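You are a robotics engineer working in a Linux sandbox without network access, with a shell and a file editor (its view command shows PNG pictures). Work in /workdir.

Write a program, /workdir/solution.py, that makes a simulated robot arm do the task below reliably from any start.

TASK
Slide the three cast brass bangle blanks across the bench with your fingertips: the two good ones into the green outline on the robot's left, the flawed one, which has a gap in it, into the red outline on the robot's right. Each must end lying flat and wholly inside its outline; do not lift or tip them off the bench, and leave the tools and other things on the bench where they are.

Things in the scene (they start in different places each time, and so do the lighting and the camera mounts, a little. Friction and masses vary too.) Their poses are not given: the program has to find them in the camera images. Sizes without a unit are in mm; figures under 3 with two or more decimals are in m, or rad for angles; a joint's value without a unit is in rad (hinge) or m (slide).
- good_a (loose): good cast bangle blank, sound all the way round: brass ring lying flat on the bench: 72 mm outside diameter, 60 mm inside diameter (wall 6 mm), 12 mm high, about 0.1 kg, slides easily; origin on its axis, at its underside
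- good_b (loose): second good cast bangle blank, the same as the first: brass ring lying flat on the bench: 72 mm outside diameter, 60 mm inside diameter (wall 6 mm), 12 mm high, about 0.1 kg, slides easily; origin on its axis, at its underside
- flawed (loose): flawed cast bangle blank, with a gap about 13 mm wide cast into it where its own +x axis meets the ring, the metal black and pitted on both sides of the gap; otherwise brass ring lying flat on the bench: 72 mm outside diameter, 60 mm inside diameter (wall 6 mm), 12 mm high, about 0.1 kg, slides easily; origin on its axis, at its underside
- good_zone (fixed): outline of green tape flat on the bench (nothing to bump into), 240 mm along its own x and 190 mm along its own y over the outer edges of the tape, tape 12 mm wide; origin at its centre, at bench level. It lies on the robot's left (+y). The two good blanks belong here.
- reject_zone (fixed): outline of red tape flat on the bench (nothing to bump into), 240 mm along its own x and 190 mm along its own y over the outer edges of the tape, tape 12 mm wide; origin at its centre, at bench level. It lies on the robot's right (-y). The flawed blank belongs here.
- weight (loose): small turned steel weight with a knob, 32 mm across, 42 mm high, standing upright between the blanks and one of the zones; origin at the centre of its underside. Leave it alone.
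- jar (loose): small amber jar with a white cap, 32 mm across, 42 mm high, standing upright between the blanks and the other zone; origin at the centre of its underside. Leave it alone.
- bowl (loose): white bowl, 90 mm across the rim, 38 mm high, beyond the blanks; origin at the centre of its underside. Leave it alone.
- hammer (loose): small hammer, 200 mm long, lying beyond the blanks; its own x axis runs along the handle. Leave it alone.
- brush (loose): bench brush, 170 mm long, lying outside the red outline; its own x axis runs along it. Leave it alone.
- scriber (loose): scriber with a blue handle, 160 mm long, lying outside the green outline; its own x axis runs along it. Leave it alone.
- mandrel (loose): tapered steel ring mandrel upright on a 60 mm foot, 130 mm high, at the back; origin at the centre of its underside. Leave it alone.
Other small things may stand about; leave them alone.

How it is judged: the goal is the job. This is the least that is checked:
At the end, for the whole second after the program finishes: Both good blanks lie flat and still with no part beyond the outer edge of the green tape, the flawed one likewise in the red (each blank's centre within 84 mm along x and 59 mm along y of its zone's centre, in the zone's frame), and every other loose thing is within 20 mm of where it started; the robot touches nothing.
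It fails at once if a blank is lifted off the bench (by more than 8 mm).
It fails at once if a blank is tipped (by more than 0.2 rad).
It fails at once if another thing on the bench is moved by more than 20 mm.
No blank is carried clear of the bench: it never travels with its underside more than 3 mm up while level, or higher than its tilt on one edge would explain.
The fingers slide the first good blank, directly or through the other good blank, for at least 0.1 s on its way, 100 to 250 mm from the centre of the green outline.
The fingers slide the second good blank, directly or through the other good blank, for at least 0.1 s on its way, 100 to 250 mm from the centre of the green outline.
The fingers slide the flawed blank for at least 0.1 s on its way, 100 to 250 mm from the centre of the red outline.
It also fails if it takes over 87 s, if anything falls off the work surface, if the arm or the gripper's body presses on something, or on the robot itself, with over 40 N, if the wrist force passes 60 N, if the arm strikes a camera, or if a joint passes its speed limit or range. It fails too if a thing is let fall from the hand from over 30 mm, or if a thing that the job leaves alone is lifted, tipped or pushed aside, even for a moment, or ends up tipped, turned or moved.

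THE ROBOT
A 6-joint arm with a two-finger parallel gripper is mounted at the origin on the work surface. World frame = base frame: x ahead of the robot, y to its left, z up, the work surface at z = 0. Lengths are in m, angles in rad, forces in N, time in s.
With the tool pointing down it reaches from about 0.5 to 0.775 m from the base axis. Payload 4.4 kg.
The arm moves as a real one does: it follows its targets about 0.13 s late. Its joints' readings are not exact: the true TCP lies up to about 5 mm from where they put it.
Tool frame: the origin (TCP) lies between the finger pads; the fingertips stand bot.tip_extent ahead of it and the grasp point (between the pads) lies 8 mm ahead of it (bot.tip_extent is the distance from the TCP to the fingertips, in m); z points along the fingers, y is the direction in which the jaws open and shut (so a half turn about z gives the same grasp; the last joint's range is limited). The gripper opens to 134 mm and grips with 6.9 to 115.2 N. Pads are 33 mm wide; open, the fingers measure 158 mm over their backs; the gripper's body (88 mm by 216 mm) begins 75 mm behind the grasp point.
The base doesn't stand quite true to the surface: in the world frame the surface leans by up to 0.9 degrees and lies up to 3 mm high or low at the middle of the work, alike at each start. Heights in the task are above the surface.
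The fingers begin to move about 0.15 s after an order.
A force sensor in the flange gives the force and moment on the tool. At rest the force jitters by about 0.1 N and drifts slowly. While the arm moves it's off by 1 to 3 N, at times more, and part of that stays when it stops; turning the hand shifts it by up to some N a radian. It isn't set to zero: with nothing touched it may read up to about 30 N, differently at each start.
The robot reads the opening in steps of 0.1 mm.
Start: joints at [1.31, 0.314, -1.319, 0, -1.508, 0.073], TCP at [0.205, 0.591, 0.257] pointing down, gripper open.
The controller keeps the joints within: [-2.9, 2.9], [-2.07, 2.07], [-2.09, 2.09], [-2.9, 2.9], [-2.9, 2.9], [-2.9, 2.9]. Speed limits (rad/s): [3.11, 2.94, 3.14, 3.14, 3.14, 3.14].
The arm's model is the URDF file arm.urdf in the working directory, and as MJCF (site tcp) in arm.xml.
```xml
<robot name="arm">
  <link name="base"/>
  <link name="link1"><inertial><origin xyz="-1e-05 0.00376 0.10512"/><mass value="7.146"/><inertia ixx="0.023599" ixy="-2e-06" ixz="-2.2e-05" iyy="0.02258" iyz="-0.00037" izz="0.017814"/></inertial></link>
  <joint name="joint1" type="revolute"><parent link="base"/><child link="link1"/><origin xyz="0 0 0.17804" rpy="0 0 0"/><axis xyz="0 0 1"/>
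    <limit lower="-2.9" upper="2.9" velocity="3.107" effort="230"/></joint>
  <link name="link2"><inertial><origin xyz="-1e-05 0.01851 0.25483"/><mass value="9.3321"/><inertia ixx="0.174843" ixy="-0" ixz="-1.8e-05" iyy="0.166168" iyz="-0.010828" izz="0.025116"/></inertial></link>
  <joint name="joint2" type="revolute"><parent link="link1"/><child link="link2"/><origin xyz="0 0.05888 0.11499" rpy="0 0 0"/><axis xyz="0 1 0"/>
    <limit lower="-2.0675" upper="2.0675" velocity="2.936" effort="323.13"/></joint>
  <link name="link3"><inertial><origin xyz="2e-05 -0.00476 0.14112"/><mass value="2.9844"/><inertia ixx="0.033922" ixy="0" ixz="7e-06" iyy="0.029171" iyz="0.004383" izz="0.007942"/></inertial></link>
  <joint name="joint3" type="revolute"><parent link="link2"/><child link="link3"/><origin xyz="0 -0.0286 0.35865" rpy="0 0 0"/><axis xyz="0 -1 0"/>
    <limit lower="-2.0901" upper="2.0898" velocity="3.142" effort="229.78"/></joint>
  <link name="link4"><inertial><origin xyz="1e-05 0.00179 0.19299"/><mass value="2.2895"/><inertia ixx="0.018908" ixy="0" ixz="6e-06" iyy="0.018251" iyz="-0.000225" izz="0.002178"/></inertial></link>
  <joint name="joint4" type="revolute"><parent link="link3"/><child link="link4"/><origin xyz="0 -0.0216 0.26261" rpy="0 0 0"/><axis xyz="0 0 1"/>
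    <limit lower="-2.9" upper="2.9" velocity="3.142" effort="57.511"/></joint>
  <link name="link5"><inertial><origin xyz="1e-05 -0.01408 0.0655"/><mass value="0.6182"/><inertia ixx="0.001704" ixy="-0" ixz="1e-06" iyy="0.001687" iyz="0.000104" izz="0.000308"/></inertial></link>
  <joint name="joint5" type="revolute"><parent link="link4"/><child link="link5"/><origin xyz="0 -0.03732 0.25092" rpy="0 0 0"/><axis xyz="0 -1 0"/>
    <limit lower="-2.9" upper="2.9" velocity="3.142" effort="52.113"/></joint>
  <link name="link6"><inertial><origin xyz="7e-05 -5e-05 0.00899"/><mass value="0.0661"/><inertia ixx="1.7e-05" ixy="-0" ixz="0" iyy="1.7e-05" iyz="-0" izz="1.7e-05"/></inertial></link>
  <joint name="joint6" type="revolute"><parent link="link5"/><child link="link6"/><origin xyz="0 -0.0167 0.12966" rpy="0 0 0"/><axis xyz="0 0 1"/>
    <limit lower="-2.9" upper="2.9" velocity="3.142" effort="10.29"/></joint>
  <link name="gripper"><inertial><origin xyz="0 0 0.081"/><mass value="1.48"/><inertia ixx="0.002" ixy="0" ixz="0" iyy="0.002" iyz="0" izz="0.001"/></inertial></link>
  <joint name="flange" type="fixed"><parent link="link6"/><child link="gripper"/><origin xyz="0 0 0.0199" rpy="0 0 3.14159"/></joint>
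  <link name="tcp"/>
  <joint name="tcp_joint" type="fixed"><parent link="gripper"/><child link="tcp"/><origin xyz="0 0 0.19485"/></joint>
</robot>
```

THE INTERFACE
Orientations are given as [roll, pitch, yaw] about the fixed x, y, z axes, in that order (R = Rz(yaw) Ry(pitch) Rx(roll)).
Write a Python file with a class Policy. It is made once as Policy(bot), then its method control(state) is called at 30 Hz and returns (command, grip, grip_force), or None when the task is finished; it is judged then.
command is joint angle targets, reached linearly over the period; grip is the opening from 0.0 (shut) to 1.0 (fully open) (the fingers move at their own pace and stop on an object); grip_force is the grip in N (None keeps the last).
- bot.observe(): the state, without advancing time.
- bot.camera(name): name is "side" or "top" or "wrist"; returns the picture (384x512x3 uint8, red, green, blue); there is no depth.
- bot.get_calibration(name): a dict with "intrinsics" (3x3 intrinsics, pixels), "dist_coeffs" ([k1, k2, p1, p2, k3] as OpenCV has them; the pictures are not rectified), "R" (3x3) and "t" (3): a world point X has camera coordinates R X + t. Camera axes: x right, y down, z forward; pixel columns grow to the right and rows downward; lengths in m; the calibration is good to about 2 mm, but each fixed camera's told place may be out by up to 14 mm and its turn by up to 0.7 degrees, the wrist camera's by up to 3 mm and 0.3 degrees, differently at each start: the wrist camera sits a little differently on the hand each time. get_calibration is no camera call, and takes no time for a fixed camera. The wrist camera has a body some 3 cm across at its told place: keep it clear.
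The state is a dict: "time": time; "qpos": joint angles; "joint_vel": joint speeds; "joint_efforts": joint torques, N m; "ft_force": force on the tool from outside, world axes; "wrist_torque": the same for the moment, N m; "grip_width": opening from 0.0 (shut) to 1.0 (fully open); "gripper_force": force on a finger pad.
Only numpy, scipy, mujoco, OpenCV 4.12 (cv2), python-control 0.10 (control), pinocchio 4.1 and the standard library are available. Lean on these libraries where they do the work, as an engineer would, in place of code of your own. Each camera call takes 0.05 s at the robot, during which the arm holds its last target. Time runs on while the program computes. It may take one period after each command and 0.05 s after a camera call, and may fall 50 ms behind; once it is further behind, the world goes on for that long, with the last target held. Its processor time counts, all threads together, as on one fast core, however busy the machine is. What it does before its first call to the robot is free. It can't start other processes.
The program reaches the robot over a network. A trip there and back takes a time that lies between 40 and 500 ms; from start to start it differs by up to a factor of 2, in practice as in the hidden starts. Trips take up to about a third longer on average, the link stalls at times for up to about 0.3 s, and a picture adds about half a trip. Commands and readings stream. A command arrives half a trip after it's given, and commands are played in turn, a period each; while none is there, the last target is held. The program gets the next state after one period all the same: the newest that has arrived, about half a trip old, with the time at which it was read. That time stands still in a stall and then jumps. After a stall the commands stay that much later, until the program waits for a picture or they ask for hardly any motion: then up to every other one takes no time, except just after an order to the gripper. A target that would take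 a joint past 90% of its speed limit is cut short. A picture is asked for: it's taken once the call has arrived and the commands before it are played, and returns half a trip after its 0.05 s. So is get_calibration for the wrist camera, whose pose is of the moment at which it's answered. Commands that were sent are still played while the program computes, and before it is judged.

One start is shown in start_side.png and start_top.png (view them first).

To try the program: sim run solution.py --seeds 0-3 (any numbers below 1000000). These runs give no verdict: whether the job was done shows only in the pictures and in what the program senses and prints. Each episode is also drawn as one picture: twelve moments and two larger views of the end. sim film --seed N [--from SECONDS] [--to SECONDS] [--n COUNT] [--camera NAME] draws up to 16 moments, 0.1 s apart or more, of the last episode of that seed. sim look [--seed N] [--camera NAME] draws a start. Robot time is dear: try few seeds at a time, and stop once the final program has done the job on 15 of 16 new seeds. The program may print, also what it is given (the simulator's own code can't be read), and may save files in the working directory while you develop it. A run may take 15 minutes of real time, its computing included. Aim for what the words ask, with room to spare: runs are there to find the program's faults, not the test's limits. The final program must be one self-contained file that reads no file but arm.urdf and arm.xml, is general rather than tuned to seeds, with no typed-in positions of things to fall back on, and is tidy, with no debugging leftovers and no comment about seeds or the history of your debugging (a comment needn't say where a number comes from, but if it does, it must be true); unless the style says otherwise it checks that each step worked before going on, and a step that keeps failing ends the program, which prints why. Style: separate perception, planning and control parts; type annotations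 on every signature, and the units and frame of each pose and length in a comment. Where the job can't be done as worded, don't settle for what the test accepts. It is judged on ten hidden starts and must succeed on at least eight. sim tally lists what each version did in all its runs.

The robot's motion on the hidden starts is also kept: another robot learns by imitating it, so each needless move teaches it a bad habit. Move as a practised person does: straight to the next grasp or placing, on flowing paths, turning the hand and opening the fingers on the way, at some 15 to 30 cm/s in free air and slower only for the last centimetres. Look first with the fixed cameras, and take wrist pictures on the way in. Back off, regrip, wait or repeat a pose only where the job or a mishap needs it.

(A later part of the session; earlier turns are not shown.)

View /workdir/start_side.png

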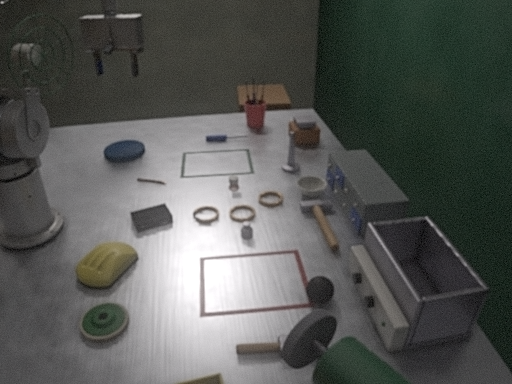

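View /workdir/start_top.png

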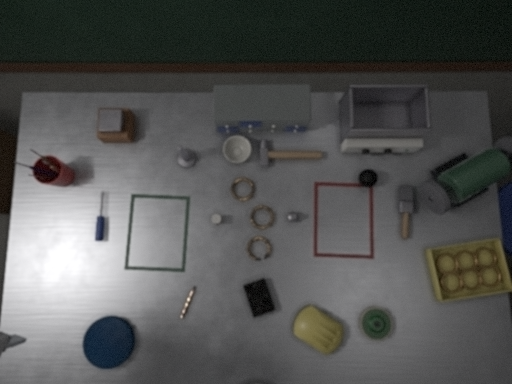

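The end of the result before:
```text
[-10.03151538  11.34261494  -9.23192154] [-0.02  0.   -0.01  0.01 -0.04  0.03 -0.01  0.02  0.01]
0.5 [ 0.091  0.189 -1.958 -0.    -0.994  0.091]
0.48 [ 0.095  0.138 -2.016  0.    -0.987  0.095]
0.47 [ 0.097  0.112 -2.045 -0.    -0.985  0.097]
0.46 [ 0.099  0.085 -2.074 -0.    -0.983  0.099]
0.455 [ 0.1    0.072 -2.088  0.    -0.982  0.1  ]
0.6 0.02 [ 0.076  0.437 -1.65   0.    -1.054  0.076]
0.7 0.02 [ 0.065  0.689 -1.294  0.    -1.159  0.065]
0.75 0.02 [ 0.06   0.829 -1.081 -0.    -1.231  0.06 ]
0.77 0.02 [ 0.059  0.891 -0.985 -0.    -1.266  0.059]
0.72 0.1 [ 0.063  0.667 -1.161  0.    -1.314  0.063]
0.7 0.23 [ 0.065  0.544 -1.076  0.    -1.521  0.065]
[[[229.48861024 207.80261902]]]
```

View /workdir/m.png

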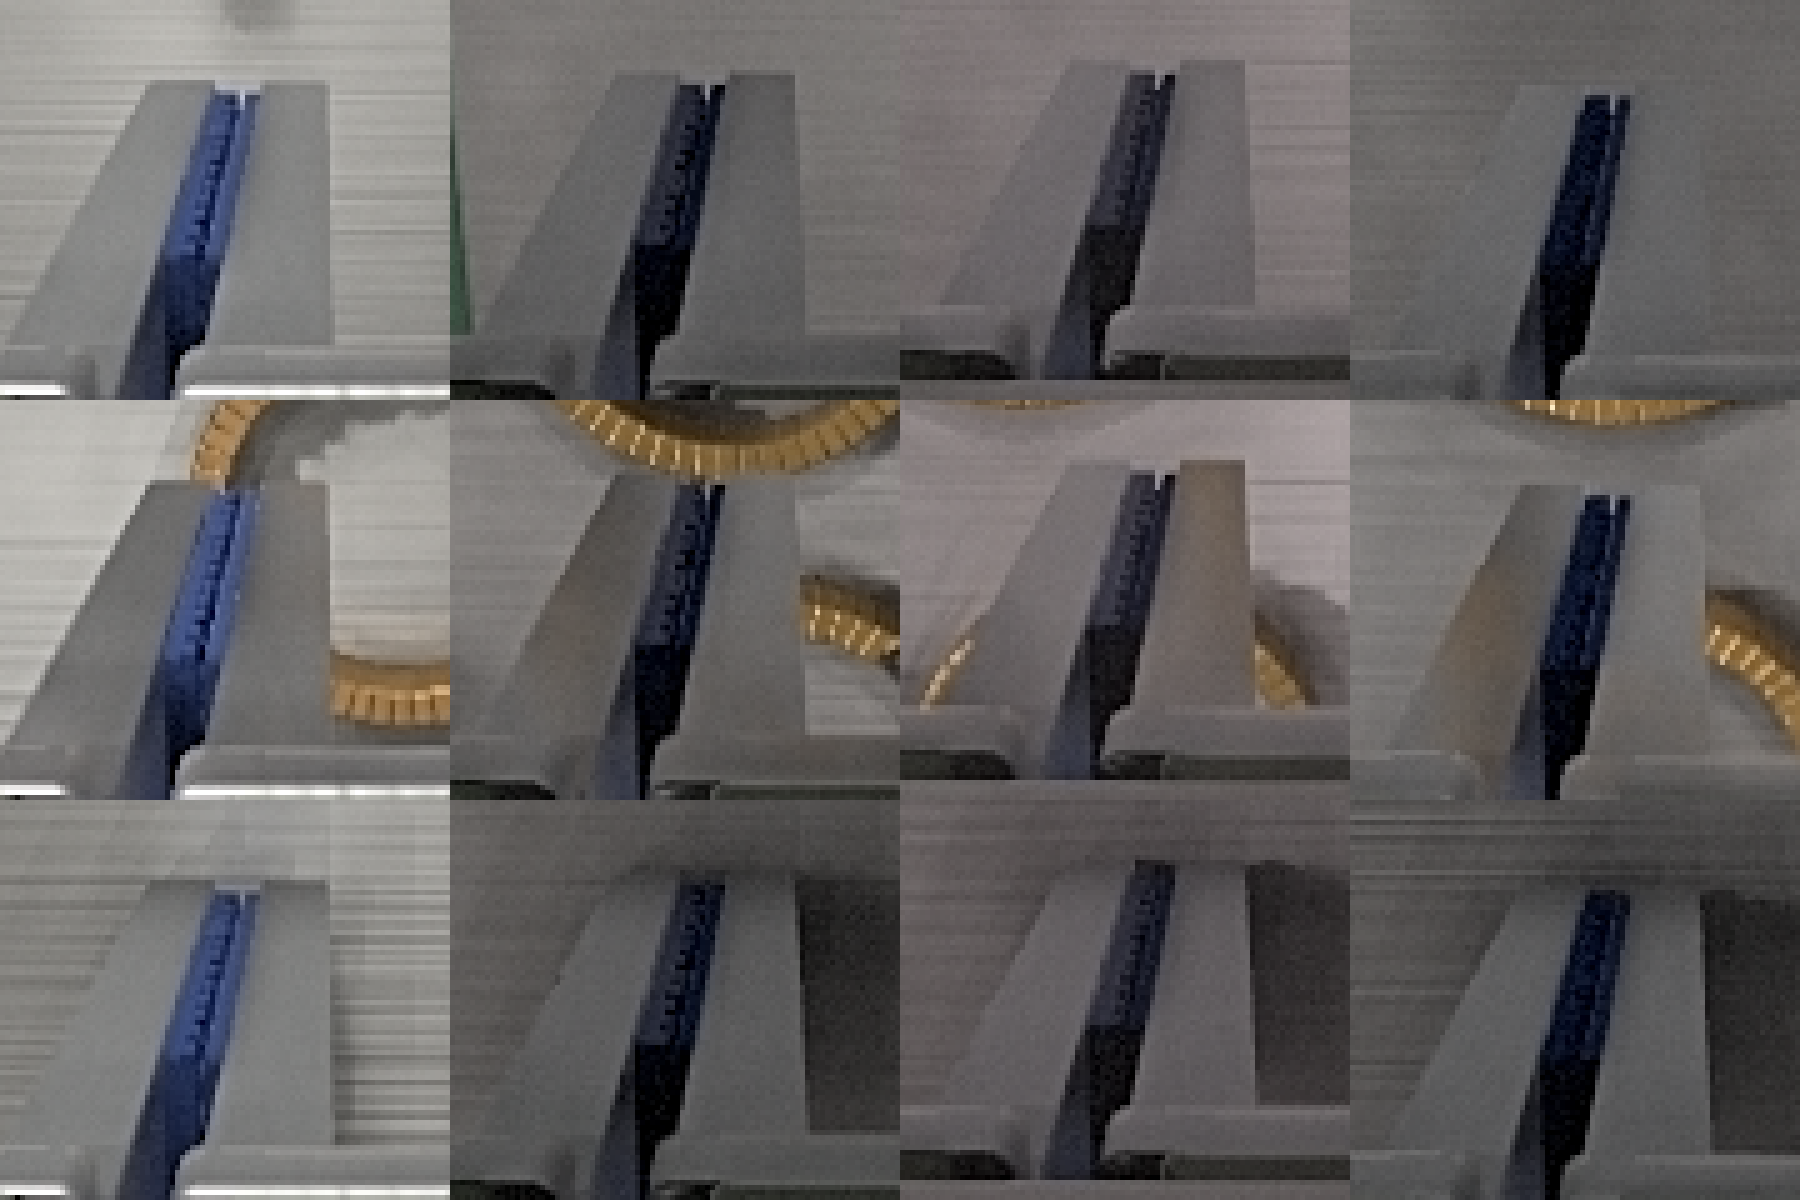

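```bash
cd /workdir; cat > solution.py <<'E'
"""Sort three bangle blanks by sliding them across the bench.

The shut fingertips dip into a blank, stop just short of the bench and draw it
along a curve that keeps clear of everything else.

Units are m, rad, s and N. "World" is the robot's base frame. An `xy` is a world
position on the bench. A `tip` is (world x, world y, height above the bench) of
the point between the fingertips. The hand points down and keeps one heading.
"""
from __future__ import annotations

import itertools
from collections.abc import Generator, Sequence
from dataclasses import dataclass, field
from typing import Any

import cv2
import mujoco
import numpy as np
from scipy import ndimage, optimize, special
from scipy.spatial.transform import Rotation

Array = np.ndarray
State = dict[str, Any]

# ---- The things (sizes in m) ----
BLANK_OUTER, BLANK_INNER, BLANK_HEIGHT = 0.036, 0.030, 0.012  # radii and height
ZONE_HALF = np.array([0.120, 0.095])  # to the tape's outer edges, zone frame
TAPE_WIDTH = 0.012
POST_RADIUS = 0.016  # the jar and the weight are the two "posts"
# Round edges that a thing shows, as (radius, height above the bench).
POST_EDGES = ((0.016, 0.0), (0.016, 0.022), (0.016, 0.042), (0.010, 0.042))
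MANDREL_EDGES = ((0.030, 0.0), (0.030, 0.008))
MANDREL_FOOT, MANDREL_SHAFT = 0.030, 0.012  # radii

# ---- The robot and its cell ----
PERIOD = 1 / 30  # s
# World z of the bench = BENCH_PLANE . (1, x, y), in m. The base leans alike at
# each start; the plane was calibrated by touching the bench with the fingertips.
BENCH_PLANE = np.array([-0.01003, 0.01134, -0.00923])
HAND_DOWN = np.diag([1.0, -1.0, -1.0])  # tool axes in the world, camera outwards
BODY_HALF = np.array([0.044, 0.108])  # gripper's body along world x and y, m
REACH = (0.462, 0.775)  # from the base axis with the fingertips at the bench, m
# The part of a wrist picture that the shut hand covers, px.
HAND_OUTLINE = np.array([[0, 272], [92, 272], [100, 255], [174, 255], [206, 201],
                         [256, 201], [256, 255], [326, 255], [334, 272], [511, 272],
                         [511, 383], [0, 383]], np.int32)


class Failure(Exception):
    """The job cannot go on; the message says why."""


def bench_z(xy: Array) -> Array:
    """World z (m) of the bench at world xy (m)."""
    return BENCH_PLANE[0] + xy @ BENCH_PLANE[1:]


def unit(angle: Array | float) -> Array:
    """Unit vectors in the plane at the given angles (rad) from the x axis."""
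    return np.stack([np.cos(angle), np.sin(angle)], axis=-1)


def length(vectors: Array) -> Array:
    """Lengths of vectors along the last axis, in their own unit."""
    return np.sqrt(np.einsum("...i,...i", vectors, vectors))


# =============================================================================
# Perception
# =============================================================================

@dataclass(frozen=True)
class Grid:
    """A raster over the bench: cell [i, j] lies at world xy = low + pitch * (i, j)."""
    low: Array  # world xy, m
    pitch: float  # m
    shape: tuple[int, int]

    @staticmethod
    def over(low: Sequence[float], high: Sequence[float], pitch: float) -> Grid:
        """The raster between two world xy corners (m), of the given pitch (m)."""
        rows, cols = np.ceil(np.subtract(high, low) / pitch).astype(int) + 1
        return Grid(np.asarray(low, float), pitch, (int(rows), int(cols)))

    def points(self) -> Array:
        """World xy (m) of every cell."""
        return self.low + self.pitch * np.moveaxis(np.indices(self.shape), 0, -1)

    def sample(self, values: Array, xy: Array) -> Array:
        """A float32 map, interpolated at world xy (m) of shape (n, k, 2)."""
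        cell = ((xy - self.low) / self.pitch).astype(np.float32)
        return cv2.remap(values, cell[..., 1], cell[..., 0], cv2.INTER_LINEAR,
                         borderMode=cv2.BORDER_REPLICATE)

    def offsets(self, radius: float) -> Array:
        """World xy offsets (m) of the cells of a square kernel of that radius (m)."""
        half = int(np.ceil(radius / self.pitch))
        return self.pitch * (np.moveaxis(np.indices((2 * half + 1,) * 2), 0, -1) - half)

    def peak(self, score: Array) -> tuple[Array, float]:
        """World xy (m) and value of a map's highest cell."""
        cell = np.unravel_index(np.argmax(score), self.shape)
        return self.low + self.pitch * np.array(cell), float(score[cell])


@dataclass
class View:
    """A picture and its camera: a world point X (m) is at rot @ X + shift in the camera frame."""
    image: Array
    intrinsics: Array  # px
    distortion: Array
    rot: Array
    shift: Array  # m
    usable: Array  # 1 at the pixels that can show the bench

    def flatten(self, grid: Grid, height: float) -> tuple[Array, Array]:
        """Log colours on the plane `height` (m) above the bench, and where it is in view."""
        cell_to_world = np.array([
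            [0.0, grid.pitch, grid.low[0]],
            [grid.pitch, 0.0, grid.low[1]],
            [grid.pitch * BENCH_PLANE[2], grid.pitch * BENCH_PLANE[1], bench_z(grid.low) + height]])
        cell_to_camera = self.rot @ cell_to_world
        cell_to_camera[:, 2] += self.shift
        cols, rows = cv2.initUndistortRectifyMap(
            self.intrinsics, self.distortion, np.linalg.inv(cell_to_camera), np.eye(3),
            grid.shape[::-1], cv2.CV_32FC1)
        colours = cv2.remap(self.image, cols, rows, cv2.INTER_LINEAR,
                            borderMode=cv2.BORDER_REPLICATE)
        seen = cv2.remap(self.usable, cols, rows, cv2.INTER_NEAREST) > 0
        return np.log(colours.astype(np.float32) + 12.0), seen

    def move_scene(self, offset: Array) -> None:
        """Correct the camera's place so that what it sees moves by a world xy offset (m)."""
        self.shift = self.shift - self.rot[:, :2] @ offset


@dataclass
class Zone:
    """A tape outline."""
    centre: Array  # world xy, m
    yaw: float  # of its long side from world x, rad

    def axes(self) -> Array:
        """The zone's x and y axes in the world, as rows."""
        return unit(np.array([self.yaw, self.yaw + np.pi / 2]))

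    def to_world(self, local: Array) -> Array:
        """World xy (m) of points given in the zone frame (m)."""
        return self.centre + local @ self.axes()

    def overhang(self, xy: Array) -> Array:
        """How far (m) world xy points lie beyond the tape's outer edge; negative inside."""
        return (np.abs((xy - self.centre) @ self.axes().T) - ZONE_HALF).max(axis=-1)


@dataclass(eq=False)
class Blank:
    """A blank and how far its sorting has come."""
    xy: Array  # world, m
    flawed: bool
    placed: bool = False
    maybe_nudged: bool = False
    mishaps: int = 0


@dataclass
class Scene:
    """All that the planner knows, in the world frame."""
    blanks: list[Blank]
    green: Zone
    red: Zone
    mandrel: Array  # world xy, m
    grid: Grid
    free_radius: Array  # on the grid: distance to the nearest thing to leave alone, m

    def zone_of(self, blank: Blank) -> Zone:
        """The outline in which a blank belongs."""
        return self.red if blank.flawed else self.green


# The part of the bench that the hand can work on, with a border; world xy, m.
WORK_LOW, WORK_HIGH = (0.33, -0.56), (0.88, 0.56)


def local_level(values: Array, grid: Grid, span: float) -> Array:
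    """Running median of a one-channel map over a window `span` (m) wide."""
    step = max(1, round(span / grid.pitch / 9))
    coarse = cv2.resize(values, None, fx=1 / step, fy=1 / step, interpolation=cv2.INTER_AREA)
    return cv2.resize(ndimage.median_filter(coarse, 9, mode="reflect"), values.shape[::-1])


def brassiness(logs: Array, seen: Array) -> Array:
    """How much yellower than the bench each cell is; 0 out of view."""
    yellow = np.minimum(logs[..., 0], logs[..., 1]) - logs[..., 2]
    level = np.median(yellow[seen]) if seen.any() else 0.0
    return (np.clip(yellow - level, -0.1, 0.4) * seen).astype(np.float32)


def find_zone(view: View, green: bool) -> Zone:
    """Fit the green outline on the robot's left, or the red one on its right."""
    low_y, high_y = (0.0, WORK_HIGH[1]) if green else (WORK_LOW[1], 0.0)
    grid = Grid.over((WORK_LOW[0], low_y), (WORK_HIGH[0], high_y), 0.004)
    logs, _ = view.flatten(grid, 0.0)
    tint = (logs[..., 1] - logs[..., 0]) * (1 if green else -1)
    tape = cv2.GaussianBlur(np.clip(tint - local_level(tint, grid, 0.07), -0.05, 0.15), (0, 0), 1.0)

    half = ZONE_HALF - TAPE_WIDTH / 2
    corners = half * np.array([[1, 1], [-1, 1], [-1, -1], [1, -1], [1, 1]])
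    sides = np.linspace(corners[:-1], corners[1:], 30, axis=1)  # zone frame, m
    offsets = grid.offsets(float(length(ZONE_HALF)))

    def best_at(yaw: float) -> tuple[float, list[float]]:
        band = np.abs(Zone(np.zeros(2), yaw).overhang(offsets) + TAPE_WIDTH / 2) < TAPE_WIDTH / 2
        kernel = (band / band.sum()).astype(np.float32)
        xy, score = grid.peak(cv2.filter2D(tape, -1, kernel, borderType=cv2.BORDER_CONSTANT))
        return score, [*xy, yaw]

    def tint_of_sides(pose: Array) -> Array:
        return grid.sample(tape, Zone(pose[:2], pose[2]).to_world(sides)).mean(axis=1)

    start = np.array(max(best_at(yaw) for yaw in np.radians(np.arange(-90, 90, 6)))[1])
    simplex = start + np.vstack([np.zeros(3), np.diag([0.004, 0.004, 0.04])])
    pose = optimize.minimize(lambda p: -tint_of_sides(p).mean(), start, method="Nelder-Mead",
                             options={"initial_simplex": simplex, "xatol": 5e-4}).x
    if tint_of_sides(pose).min() < 0.015:
        raise Failure(f"cannot see the {'green' if green else 'red'} outline")
    return Zone(pose[:2], float(pose[2]))


def find_blanks(view: View, low: Array, high: Array, count: int, pitch: float) -> list[Array]:
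    """World xy (m) of up to `count` blanks centred between two world xy corners (m), clearest first."""
    border = BLANK_OUTER + 0.012
    grid = Grid.over(low - border, high + border, pitch)
    logs, seen = view.flatten(grid, 0.7 * BLANK_HEIGHT)
    brass = brassiness(logs, seen)
    radius = length(grid.offsets(border))
    middle = (BLANK_OUTER + BLANK_INNER) / 2

    def mean_over(weights: Array) -> Array:
        kernel = (weights / weights.sum()).astype(np.float32)
        total, share = (cv2.filter2D(layer, -1, kernel, borderType=cv2.BORDER_CONSTANT)
                        for layer in (brass, seen.astype(np.float32)))
        return total / np.maximum(share, 0.4)

    rim = mean_over(np.exp(-0.5 * ((radius - middle) / 0.0025) ** 2))
    beside = mean_over(np.abs(np.abs(radius - middle) - 0.010) < 0.002)
    points = grid.points()
    score = np.where(((points >= low) & (points <= high)).all(axis=-1), rim - beside, 0.0)
    found = []
    for _ in range(count):
        xy, contrast = grid.peak(score)
        around = grid.sample(brass, xy + middle * unit(np.linspace(0, 2 * np.pi, 60))[None])
        if contrast < 0.04 or np.mean(around > contrast / 2) < 0.3:
            break
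        found.append(xy)
        score[length(points - xy) < 1.8 * BLANK_OUTER] = 0.0
    return found


def find_blank_near(view: View, xy: Array, within: float) -> Array | None:
    """World xy (m) of the blank that a wrist view shows `within` (m) of world xy, if any."""
    found = find_blanks(view, xy - within, xy + within, 1, 0.0007)
    return found[0] if found else None


def soundness(view: View, xy: Array) -> float:
    """Brass in the poorest stretch of the blank at world xy (m): near 1 if sound, low at a gap."""
    grid = Grid.over(xy - 0.04, xy + 0.04, 0.001)
    logs, seen = view.flatten(grid, BLANK_HEIGHT)
    rim = xy + np.array([0.032, 0.033, 0.034])[:, None, None] * unit(np.radians(np.arange(0, 360, 3)))
    brass = grid.sample(brassiness(logs, seen), rim).mean(axis=0)
    in_view = grid.sample(seen.astype(np.float32), rim).min(axis=0) > 0.99
    typical = np.median(brass[in_view])
    stretches = ndimage.uniform_filter1d(np.where(in_view, brass, typical), 13, mode="wrap")
    return float(stretches.min() / typical)


def roundness(view: View, grid: Grid, edges: Sequence[tuple[float, float]],
              blanks: Sequence[Array]) -> Array:
    """Map of how well a thing with these round edges (m) fits, the blanks (world xy, m) aside."""
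    points = grid.points()
    off_blanks = np.min([length(points - xy) for xy in blanks], axis=0) > BLANK_OUTER + 0.004
    score = np.zeros(grid.shape, np.float32)
    for radius, height in edges:
        logs, seen = view.flatten(grid, height)
        logs = cv2.GaussianBlur(logs, (0, 0), 0.7)
        along_x, along_y = (cv2.Sobel(logs, -1, *order, scale=1 / 8) for order in ((0, 1), (1, 0)))
        # Edge directions as doubled angles, so that light-to-dark and dark-to-light count alike.
        strength = (along_x ** 2 + along_y ** 2).mean(axis=-1) + (15 * grid.pitch) ** 2
        weight = (seen & off_blanks) / strength
        offsets = grid.offsets(radius + 0.005)
        angle = 2 * np.arctan2(offsets[..., 1], offsets[..., 0])
        circle = np.exp(-0.5 * ((length(offsets) - radius) / 0.0015) ** 2)
        for layer, wave in ((along_x ** 2 - along_y ** 2, np.cos), (2 * along_x * along_y, np.sin)):
            kernel = (circle * wave(angle) / circle.sum()).astype(np.float32)
            score += cv2.filter2D(layer.mean(axis=-1) * weight, -1, kernel,
                                  borderType=cv2.BORDER_CONSTANT)
    return score / len(edges)


def find_round_thing(views: Sequence[View], low: Array, high: Array,
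                     edges: Sequence[tuple[float, float]], blanks: Sequence[Array]) -> tuple[Array, float]:
    """World xy (m) and fit of the thing with these edges between two world xy corners (m)."""
    border = edges[0][0]
    grid = Grid.over(low - border, high + border, 0.002)
    return grid.peak(sum(roundness(view, grid, edges, blanks) for view in views) / len(views))


def find_clutter(view: View, grid: Grid) -> Array:
    """Cells that are brighter than the bench, darker than a shadow, or coloured."""
    logs = cv2.GaussianBlur(view.flatten(grid, 0.015)[0], (0, 0), 1.0)
    grey = logs.mean(axis=-1)
    warmth = logs[..., 0] - logs[..., 2]
    grey, warmth = (layer - local_level(layer, grid, 0.13) for layer in (grey, warmth))
    odd = (grey > 0.14) | (grey < -0.40) | (np.abs(warmth) > 0.13)
    return ndimage.binary_opening(odd, np.ones((2, 2)))


@dataclass
class Overview:
    """What the top camera shows, in the world frame to within that camera's mounting error."""
    view: View
    green: Zone
    red: Zone
    blanks: list[Array]  # world xy, m


def read_overview(top: View) -> Overview:
    """Find the outlines, and the three blanks within reach between them."""
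    green, red = find_zone(top, True), find_zone(top, False)
    low = np.array([REACH[0] - 0.04, red.centre[1] + ZONE_HALF[1]])
    high = np.array([REACH[1], green.centre[1] - ZONE_HALF[1]])
    blanks = find_blanks(top, low, high, 3, 0.002)
    if len(blanks) < 3:
        raise Failure(f"the top camera shows only {len(blanks)} of the three blanks")
    return Overview(top, green, red, blanks)


def read_blanks(wrist: View, rough: Sequence[Array]) -> list[Blank]:
    """Place exactly the blanks at rough world xy (m), and tell the flawed one from the others."""
    exact = [find_blank_near(wrist, xy, 0.035) for xy in rough]
    if any(xy is None for xy in exact) or np.ptp(np.subtract(exact, rough), axis=0).max() > 0.015:
        raise Failure("the wrist camera does not show the blanks where the top camera did")
    scores = [soundness(wrist, xy) for xy in exact]
    worst, second, _ = sorted(scores)
    if second - worst < 0.15:
        raise Failure(f"cannot tell which blank has the gap (soundness {np.round(scores, 2)})")
    return [Blank(xy, score == worst) for xy, score in zip(exact, scores)]


def read_scene(overview: Overview, wrist: View) -> Scene:
    """Join the two views: the blanks, as the wrist camera places them, anchor the top view."""
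    blanks = read_blanks(wrist, overview.blanks)
    centres = np.array([blank.xy for blank in blanks])
    offset = (centres - overview.blanks).mean(axis=0)
    top = overview.view.with_scene_moved(offset)
    green, red = (Zone(zone.centre + offset, zone.yaw) for zone in (overview.green, overview.red))

    (near, _), (_, middle), (far, _) = centres.min(axis=0), centres.mean(axis=0), centres.max(axis=0)
    posts = []
    for low_y, high_y in ((middle, green.centre[1] - 0.08), (red.centre[1] + 0.08, middle)):
        xy, fit = find_round_thing((top, wrist), np.array([near, low_y]), np.array([far, high_y]),
                                   POST_EDGES, centres)
        if fit < 0.08:
            raise Failure("cannot find the jar and the weight")
        posts.append(xy)
    mandrel, _ = find_round_thing((top,), np.array([far + 0.04, middle + 0.13]),
                                  np.array([far + 0.17, green.centre[1]]), MANDREL_EDGES, centres)

    grid = Grid.over(WORK_LOW, WORK_HIGH, 0.003)
    points = grid.points()
    clutter = find_clutter(top, grid)
    for zone in (green, red):
        clutter &= zone.overhang(points) > TAPE_WIDTH
    for xy, radius in [(xy, BLANK_OUTER + 0.009) for xy in centres] + [(xy, 0.045) for xy in posts]:
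        clutter &= length(points - xy) > radius
    free_radius = np.min([ndimage.distance_transform_edt(~clutter, grid.pitch),
                          length(points - mandrel) - MANDREL_FOOT,
                          *(length(points - xy) - POST_RADIUS for xy in posts)], axis=0)
    return Scene(blanks, green, red, mandrel, grid, free_radius.astype(np.float32))
E
python - <<'E'
import re
s=open('/workdir/solution.py').read()
s=s.replace('''    def move_scene(self, offset: Array) -> None:
        """Correct the camera's place so that what it sees moves by a world xy offset (m)."""
        self.shift = self.shift - self.rot[:, :2] @ offset
''','''    def with_scene_moved(self, offset: Array) -> View:
        """This view with the camera placed so that what it sees moves by a world xy offset (m)."""
        return replace(self, shift=self.shift - self.rot[:, :2] @ offset)
''').replace("import dataclass, field","import dataclass, replace")
open('/workdir/solution.py','w').write(s)
E
cat > dev/t_top.py <<'E'
import sys,pickle,time,glob,numpy as np,cv2
sys.path.insert(0,'.');import solution as S
cv2.setNumThreads(1)
np.set_printoptions(precision=3,suppress=True,linewidth=200)
cal=pickle.load(open('data/p0_0.pkl','rb'))['top_cal']
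def mk(im,cal,wrist=False):
    u=np.ones(im.shape[:2],np.uint8)
    if wrist: cv2.fillPoly(u,[S.HAND_OUTLINE],0)
    return S.View(np.ascontiguousarray(im),cal['intrinsics'],cal['dist_coeffs'],cal['R'],cal['t'],u)
if __name__=='__main__':
  out=[]
  for s in range(10,50):
    v=mk(cv2.imread(f'data/top/{s}.png')[...,::-1],cal);t=time.process_time()
    try:o=S.read_overview(v)
    except S.Failure as e: print(s,e);continue
    t=time.process_time()-t
    c=np.array(o.blanks);(near,_),(_,middle),(far,_)=c.min(0),c.mean(0),c.max(0)
    ps=[S.find_round_thing((v,),np.array([near,a]),np.array([far,b]),S.POST_EDGES,c) for a,b in ((middle,o.green.centre[1]-.08),(o.red.centre[1]+.08,middle))]
    m=S.find_round_thing((v,),np.array([far+.04,middle+.13]),np.array([far+.17,o.green.centre[1]]),S.MANDREL_EDGES,c)
    print(s,round(t,2),o.green.centre,round(o.green.yaw,2),o.red.centre,round(o.red.yaw,2),np.array([S.soundness(v,x) for x in c]),np.array([ps[0][1],ps[1][1],m[1]]),round(m[0][0]-far,3))
    g=S.Grid.over(S.WORK_LOW,S.WORK_HIGH,.003);im=(np.exp(v.flatten(g,0.015)[0])-12);im=np.clip(im*130/np.median(im),0,255).astype(np.uint8)
    cl=S.find_clutter(v,g);im[cl]=im[cl]*.6+np.array([100,0,100])
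    px=lambda xy:tuple(int(round(a*8)) for a in ((xy-g.low)/g.pitch)[::-1])
    for x in c: cv2.circle(im,px(x),96,(255,255,0),1,16,3)
    for x,_ in ps: cv2.circle(im,px(x),56,(0,255,255),1,16,3)
    cv2.circle(im,px(m[0]),80,(0,255,255),1,16,3)
    for z in (o.green,o.red): cv2.polylines(im,[np.array([px(p) for p in z.to_world(S.ZONE_HALF*np.array([[1,1],[-1,1],[-1,-1],[1,-1]]))])],True,(255,255,255),1,16,3)
    out.append(im[::-1,::-1,::-1])
  while len(out)%5: out.append(out[0]*0)
  cv2.imwrite('m.png',np.vstack([np.hstack(out[i:i+5]) for i in range(0,len(out),5)]))
E
python dev/t_top.py
```

View /workdir/m.png

```text
10 0.51 [0.608 0.314] -0.12 [ 0.555 -0.283] 0.03 [ 0.781  0.723 -0.283] [0.616 0.327 0.304] 0.114
11 0.46 [0.526 0.3  ] -0.12 [ 0.521 -0.273] -0.1 [ 0.764  0.705 -0.281] [0.575 0.38  0.358] 0.094
12 0.52 [0.542 0.353] -0.1 [ 0.53  -0.285] -0.12 [ 0.793  0.505 -0.351] [0.409 0.628 0.515] 0.09
13 0.5 [0.576 0.332] -0.06 [ 0.527 -0.261] -0.13 [ 0.852  0.764 -0.38 ] [0.384 0.571 0.368] 0.096
14 0.57 [0.595 0.323] 0.05 [ 0.56  -0.269] 0.0 [ 0.86   0.899 -0.31 ] [0.389 0.743 0.376] 0.102
15 0.52 [0.58  0.319] -0.14 [ 0.551 -0.312] -0.07 [ 0.849  0.803 -0.246] [0.367 0.378 0.326] 0.086
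16 0.43 [0.538 0.296] -0.04 [ 0.541 -0.323] 0.09 [ 0.853  0.705 -0.218] [0.428 0.625 0.429] 0.086
17 0.42 [0.582 0.288] -0.07 [ 0.524 -0.304] -0.01 [ 0.662  0.719 -0.505] [0.336 0.565 0.33 ] 0.098
18 0.39 [0.576 0.315] -0.14 [ 0.581 -0.29 ] -0.03 [ 0.765  0.776 -0.296] [0.664 0.32  0.388] 0.084
19 0.42 [0.541 0.352] -0.12 [ 0.524 -0.257] -0.0 [ 0.753  0.698 -0.295] [0.325 0.535 0.391] 0.096
20 0.52 [0.552 0.333] 0.0 [ 0.548 -0.286] 0.09 [ 0.781  0.833 -0.291] [0.577 0.338 0.309] 0.102
21 0.57 [0.552 0.345] -0.1 [ 0.541 -0.242] -0.09 [ 0.621  0.545 -0.072] [0.413 0.597 0.372] 0.108
22 0.45 [0.542 0.293] 0.03 [ 0.541 -0.279] 0.07 [ 0.658  0.575 -0.352] [0.288 0.502 0.256] 0.108
23 0.48 [0.588 0.323] -0.13 [ 0.561 -0.26 ] -0.11 [ 0.68   0.652 -0.265] [0.393 0.368 0.333] 0.104
24 0.48 [0.547 0.299] -0.04 [ 0.533 -0.295] -0.14 [ 0.65   0.444 -0.365] [0.412 0.612 0.324] 0.12
25 0.56 [0.546 0.289] -0.03 [ 0.541 -0.295] 0.07 [ 0.539  0.651 -0.216] [0.473 0.249 0.387] 0.076
26 0.54 [0.565 0.298] 0.01 [ 0.559 -0.281] -0.12 [ 0.764  0.669 -0.244] [0.577 0.312 0.378] 0.104
27 0.47 [0.59  0.295] -0.08 [ 0.579 -0.279] -0.11 [ 0.71   0.574 -0.108] [0.408 0.601 0.377] 0.106
28 0.44 [0.561 0.321] -0.14 [ 0.499 -0.301] 0.08 [ 0.724  0.74  -0.14 ] [0.378 0.298 0.364] 0.11
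29 0.4 [0.519 0.3  ] -0.05 [ 0.524 -0.333] -0.03 [ 0.697  0.68  -0.106] [0.491 0.326 0.303] 0.086
30 0.47 [0.516 0.318] 0.03 [ 0.552 -0.267] -0.08 [ 0.69   0.74  -0.205] [0.562 0.365 0.373] 0.086
31 0.53 [0.569 0.313] -0.05 [ 0.533 -0.283] -0.11 [ 0.802  0.661 -0.329] [0.581 0.351 0.29 ] 0.12
32 0.42 [0.546 0.328] -0.03 [ 0.577 -0.259] 0.04 [ 0.818  0.82  -0.241] [0.264 0.322 0.379] 0.096
33 0.41 [0.576 0.317] -0.1 [ 0.556 -0.305] -0.04 [ 0.658  0.748 -0.233] [0.348 0.339 0.329] 0.104
34 the top camera shows only 1 of the three blanks
35 the top camera shows only 2 of the three blanks
36 0.46 [0.544 0.339] -0.05 [ 0.552 -0.261] 0.05 [ 0.778  0.604 -0.344] [0.466 0.323 0.283] 0.1
37 0.42 [0.548 0.31 ] 0.05 [ 0.526 -0.308] -0.11 [ 0.601  0.492 -0.188] [0.32  0.484 0.49 ] 0.108
38 0.41 [0.576 0.291] 0.0 [ 0.578 -0.32 ] -0.04 [ 0.818  0.647 -0.39 ] [0.405 0.615 0.347] 0.09
39 0.46 [0.553 0.326] -0.05 [ 0.551 -0.256] -0.08 [ 0.685  0.696 -0.349] [0.486 0.653 0.375] 0.092
40 0.45 [0.552 0.31 ] -0.11 [ 0.545 -0.278] -0.05 [ 0.46   0.743 -0.236] [0.64  0.4   0.291] 0.098
41 the top camera shows only 1 of the three blanks
42 0.46 [0.592 0.337] 0.0 [ 0.526 -0.24 ] 0.03 [ 0.723  0.543 -0.332] [0.273 0.551 0.402] 0.094
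43 0.46 [0.568 0.302] 0.05 [ 0.545 -0.3  ] -0.1 [ 0.849  0.617 -0.13 ] [0.434 0.55  0.441] 0.104
44 0.5 [0.518 0.302] 0.12 [ 0.525 -0.267] -0.03 [ 0.675  0.632 -0.219] [0.412 0.659 0.348] 0.098
45 0.56 [0.561 0.311] 0.06 [ 0.544 -0.285] 0.0 [ 0.594  0.571 -0.064] [0.295 0.455 0.366] 0.098
46 0.58 [0.595 0.293] 0.02 [ 0.592 -0.305] 0.05 [ 0.646  0.549 -0.189] [0.305 0.53  0.419] 0.104
47 0.6 [0.572 0.327] -0.08 [ 0.587 -0.304] 0.08 [ 0.678  0.608 -0.318] [0.38  0.492 0.275] 0.096
48 0.55 [0.564 0.315] -0.0 [ 0.553 -0.279] -0.04 [ 0.496  0.675 -0.339] [0.36  0.648 0.331] 0.094
49 0.45 [0.538 0.31 ] 0.03 [ 0.553 -0.322] 0.12 [ 0.734  0.787 -0.228] [0.341 0.309 0.361] 0.098
```

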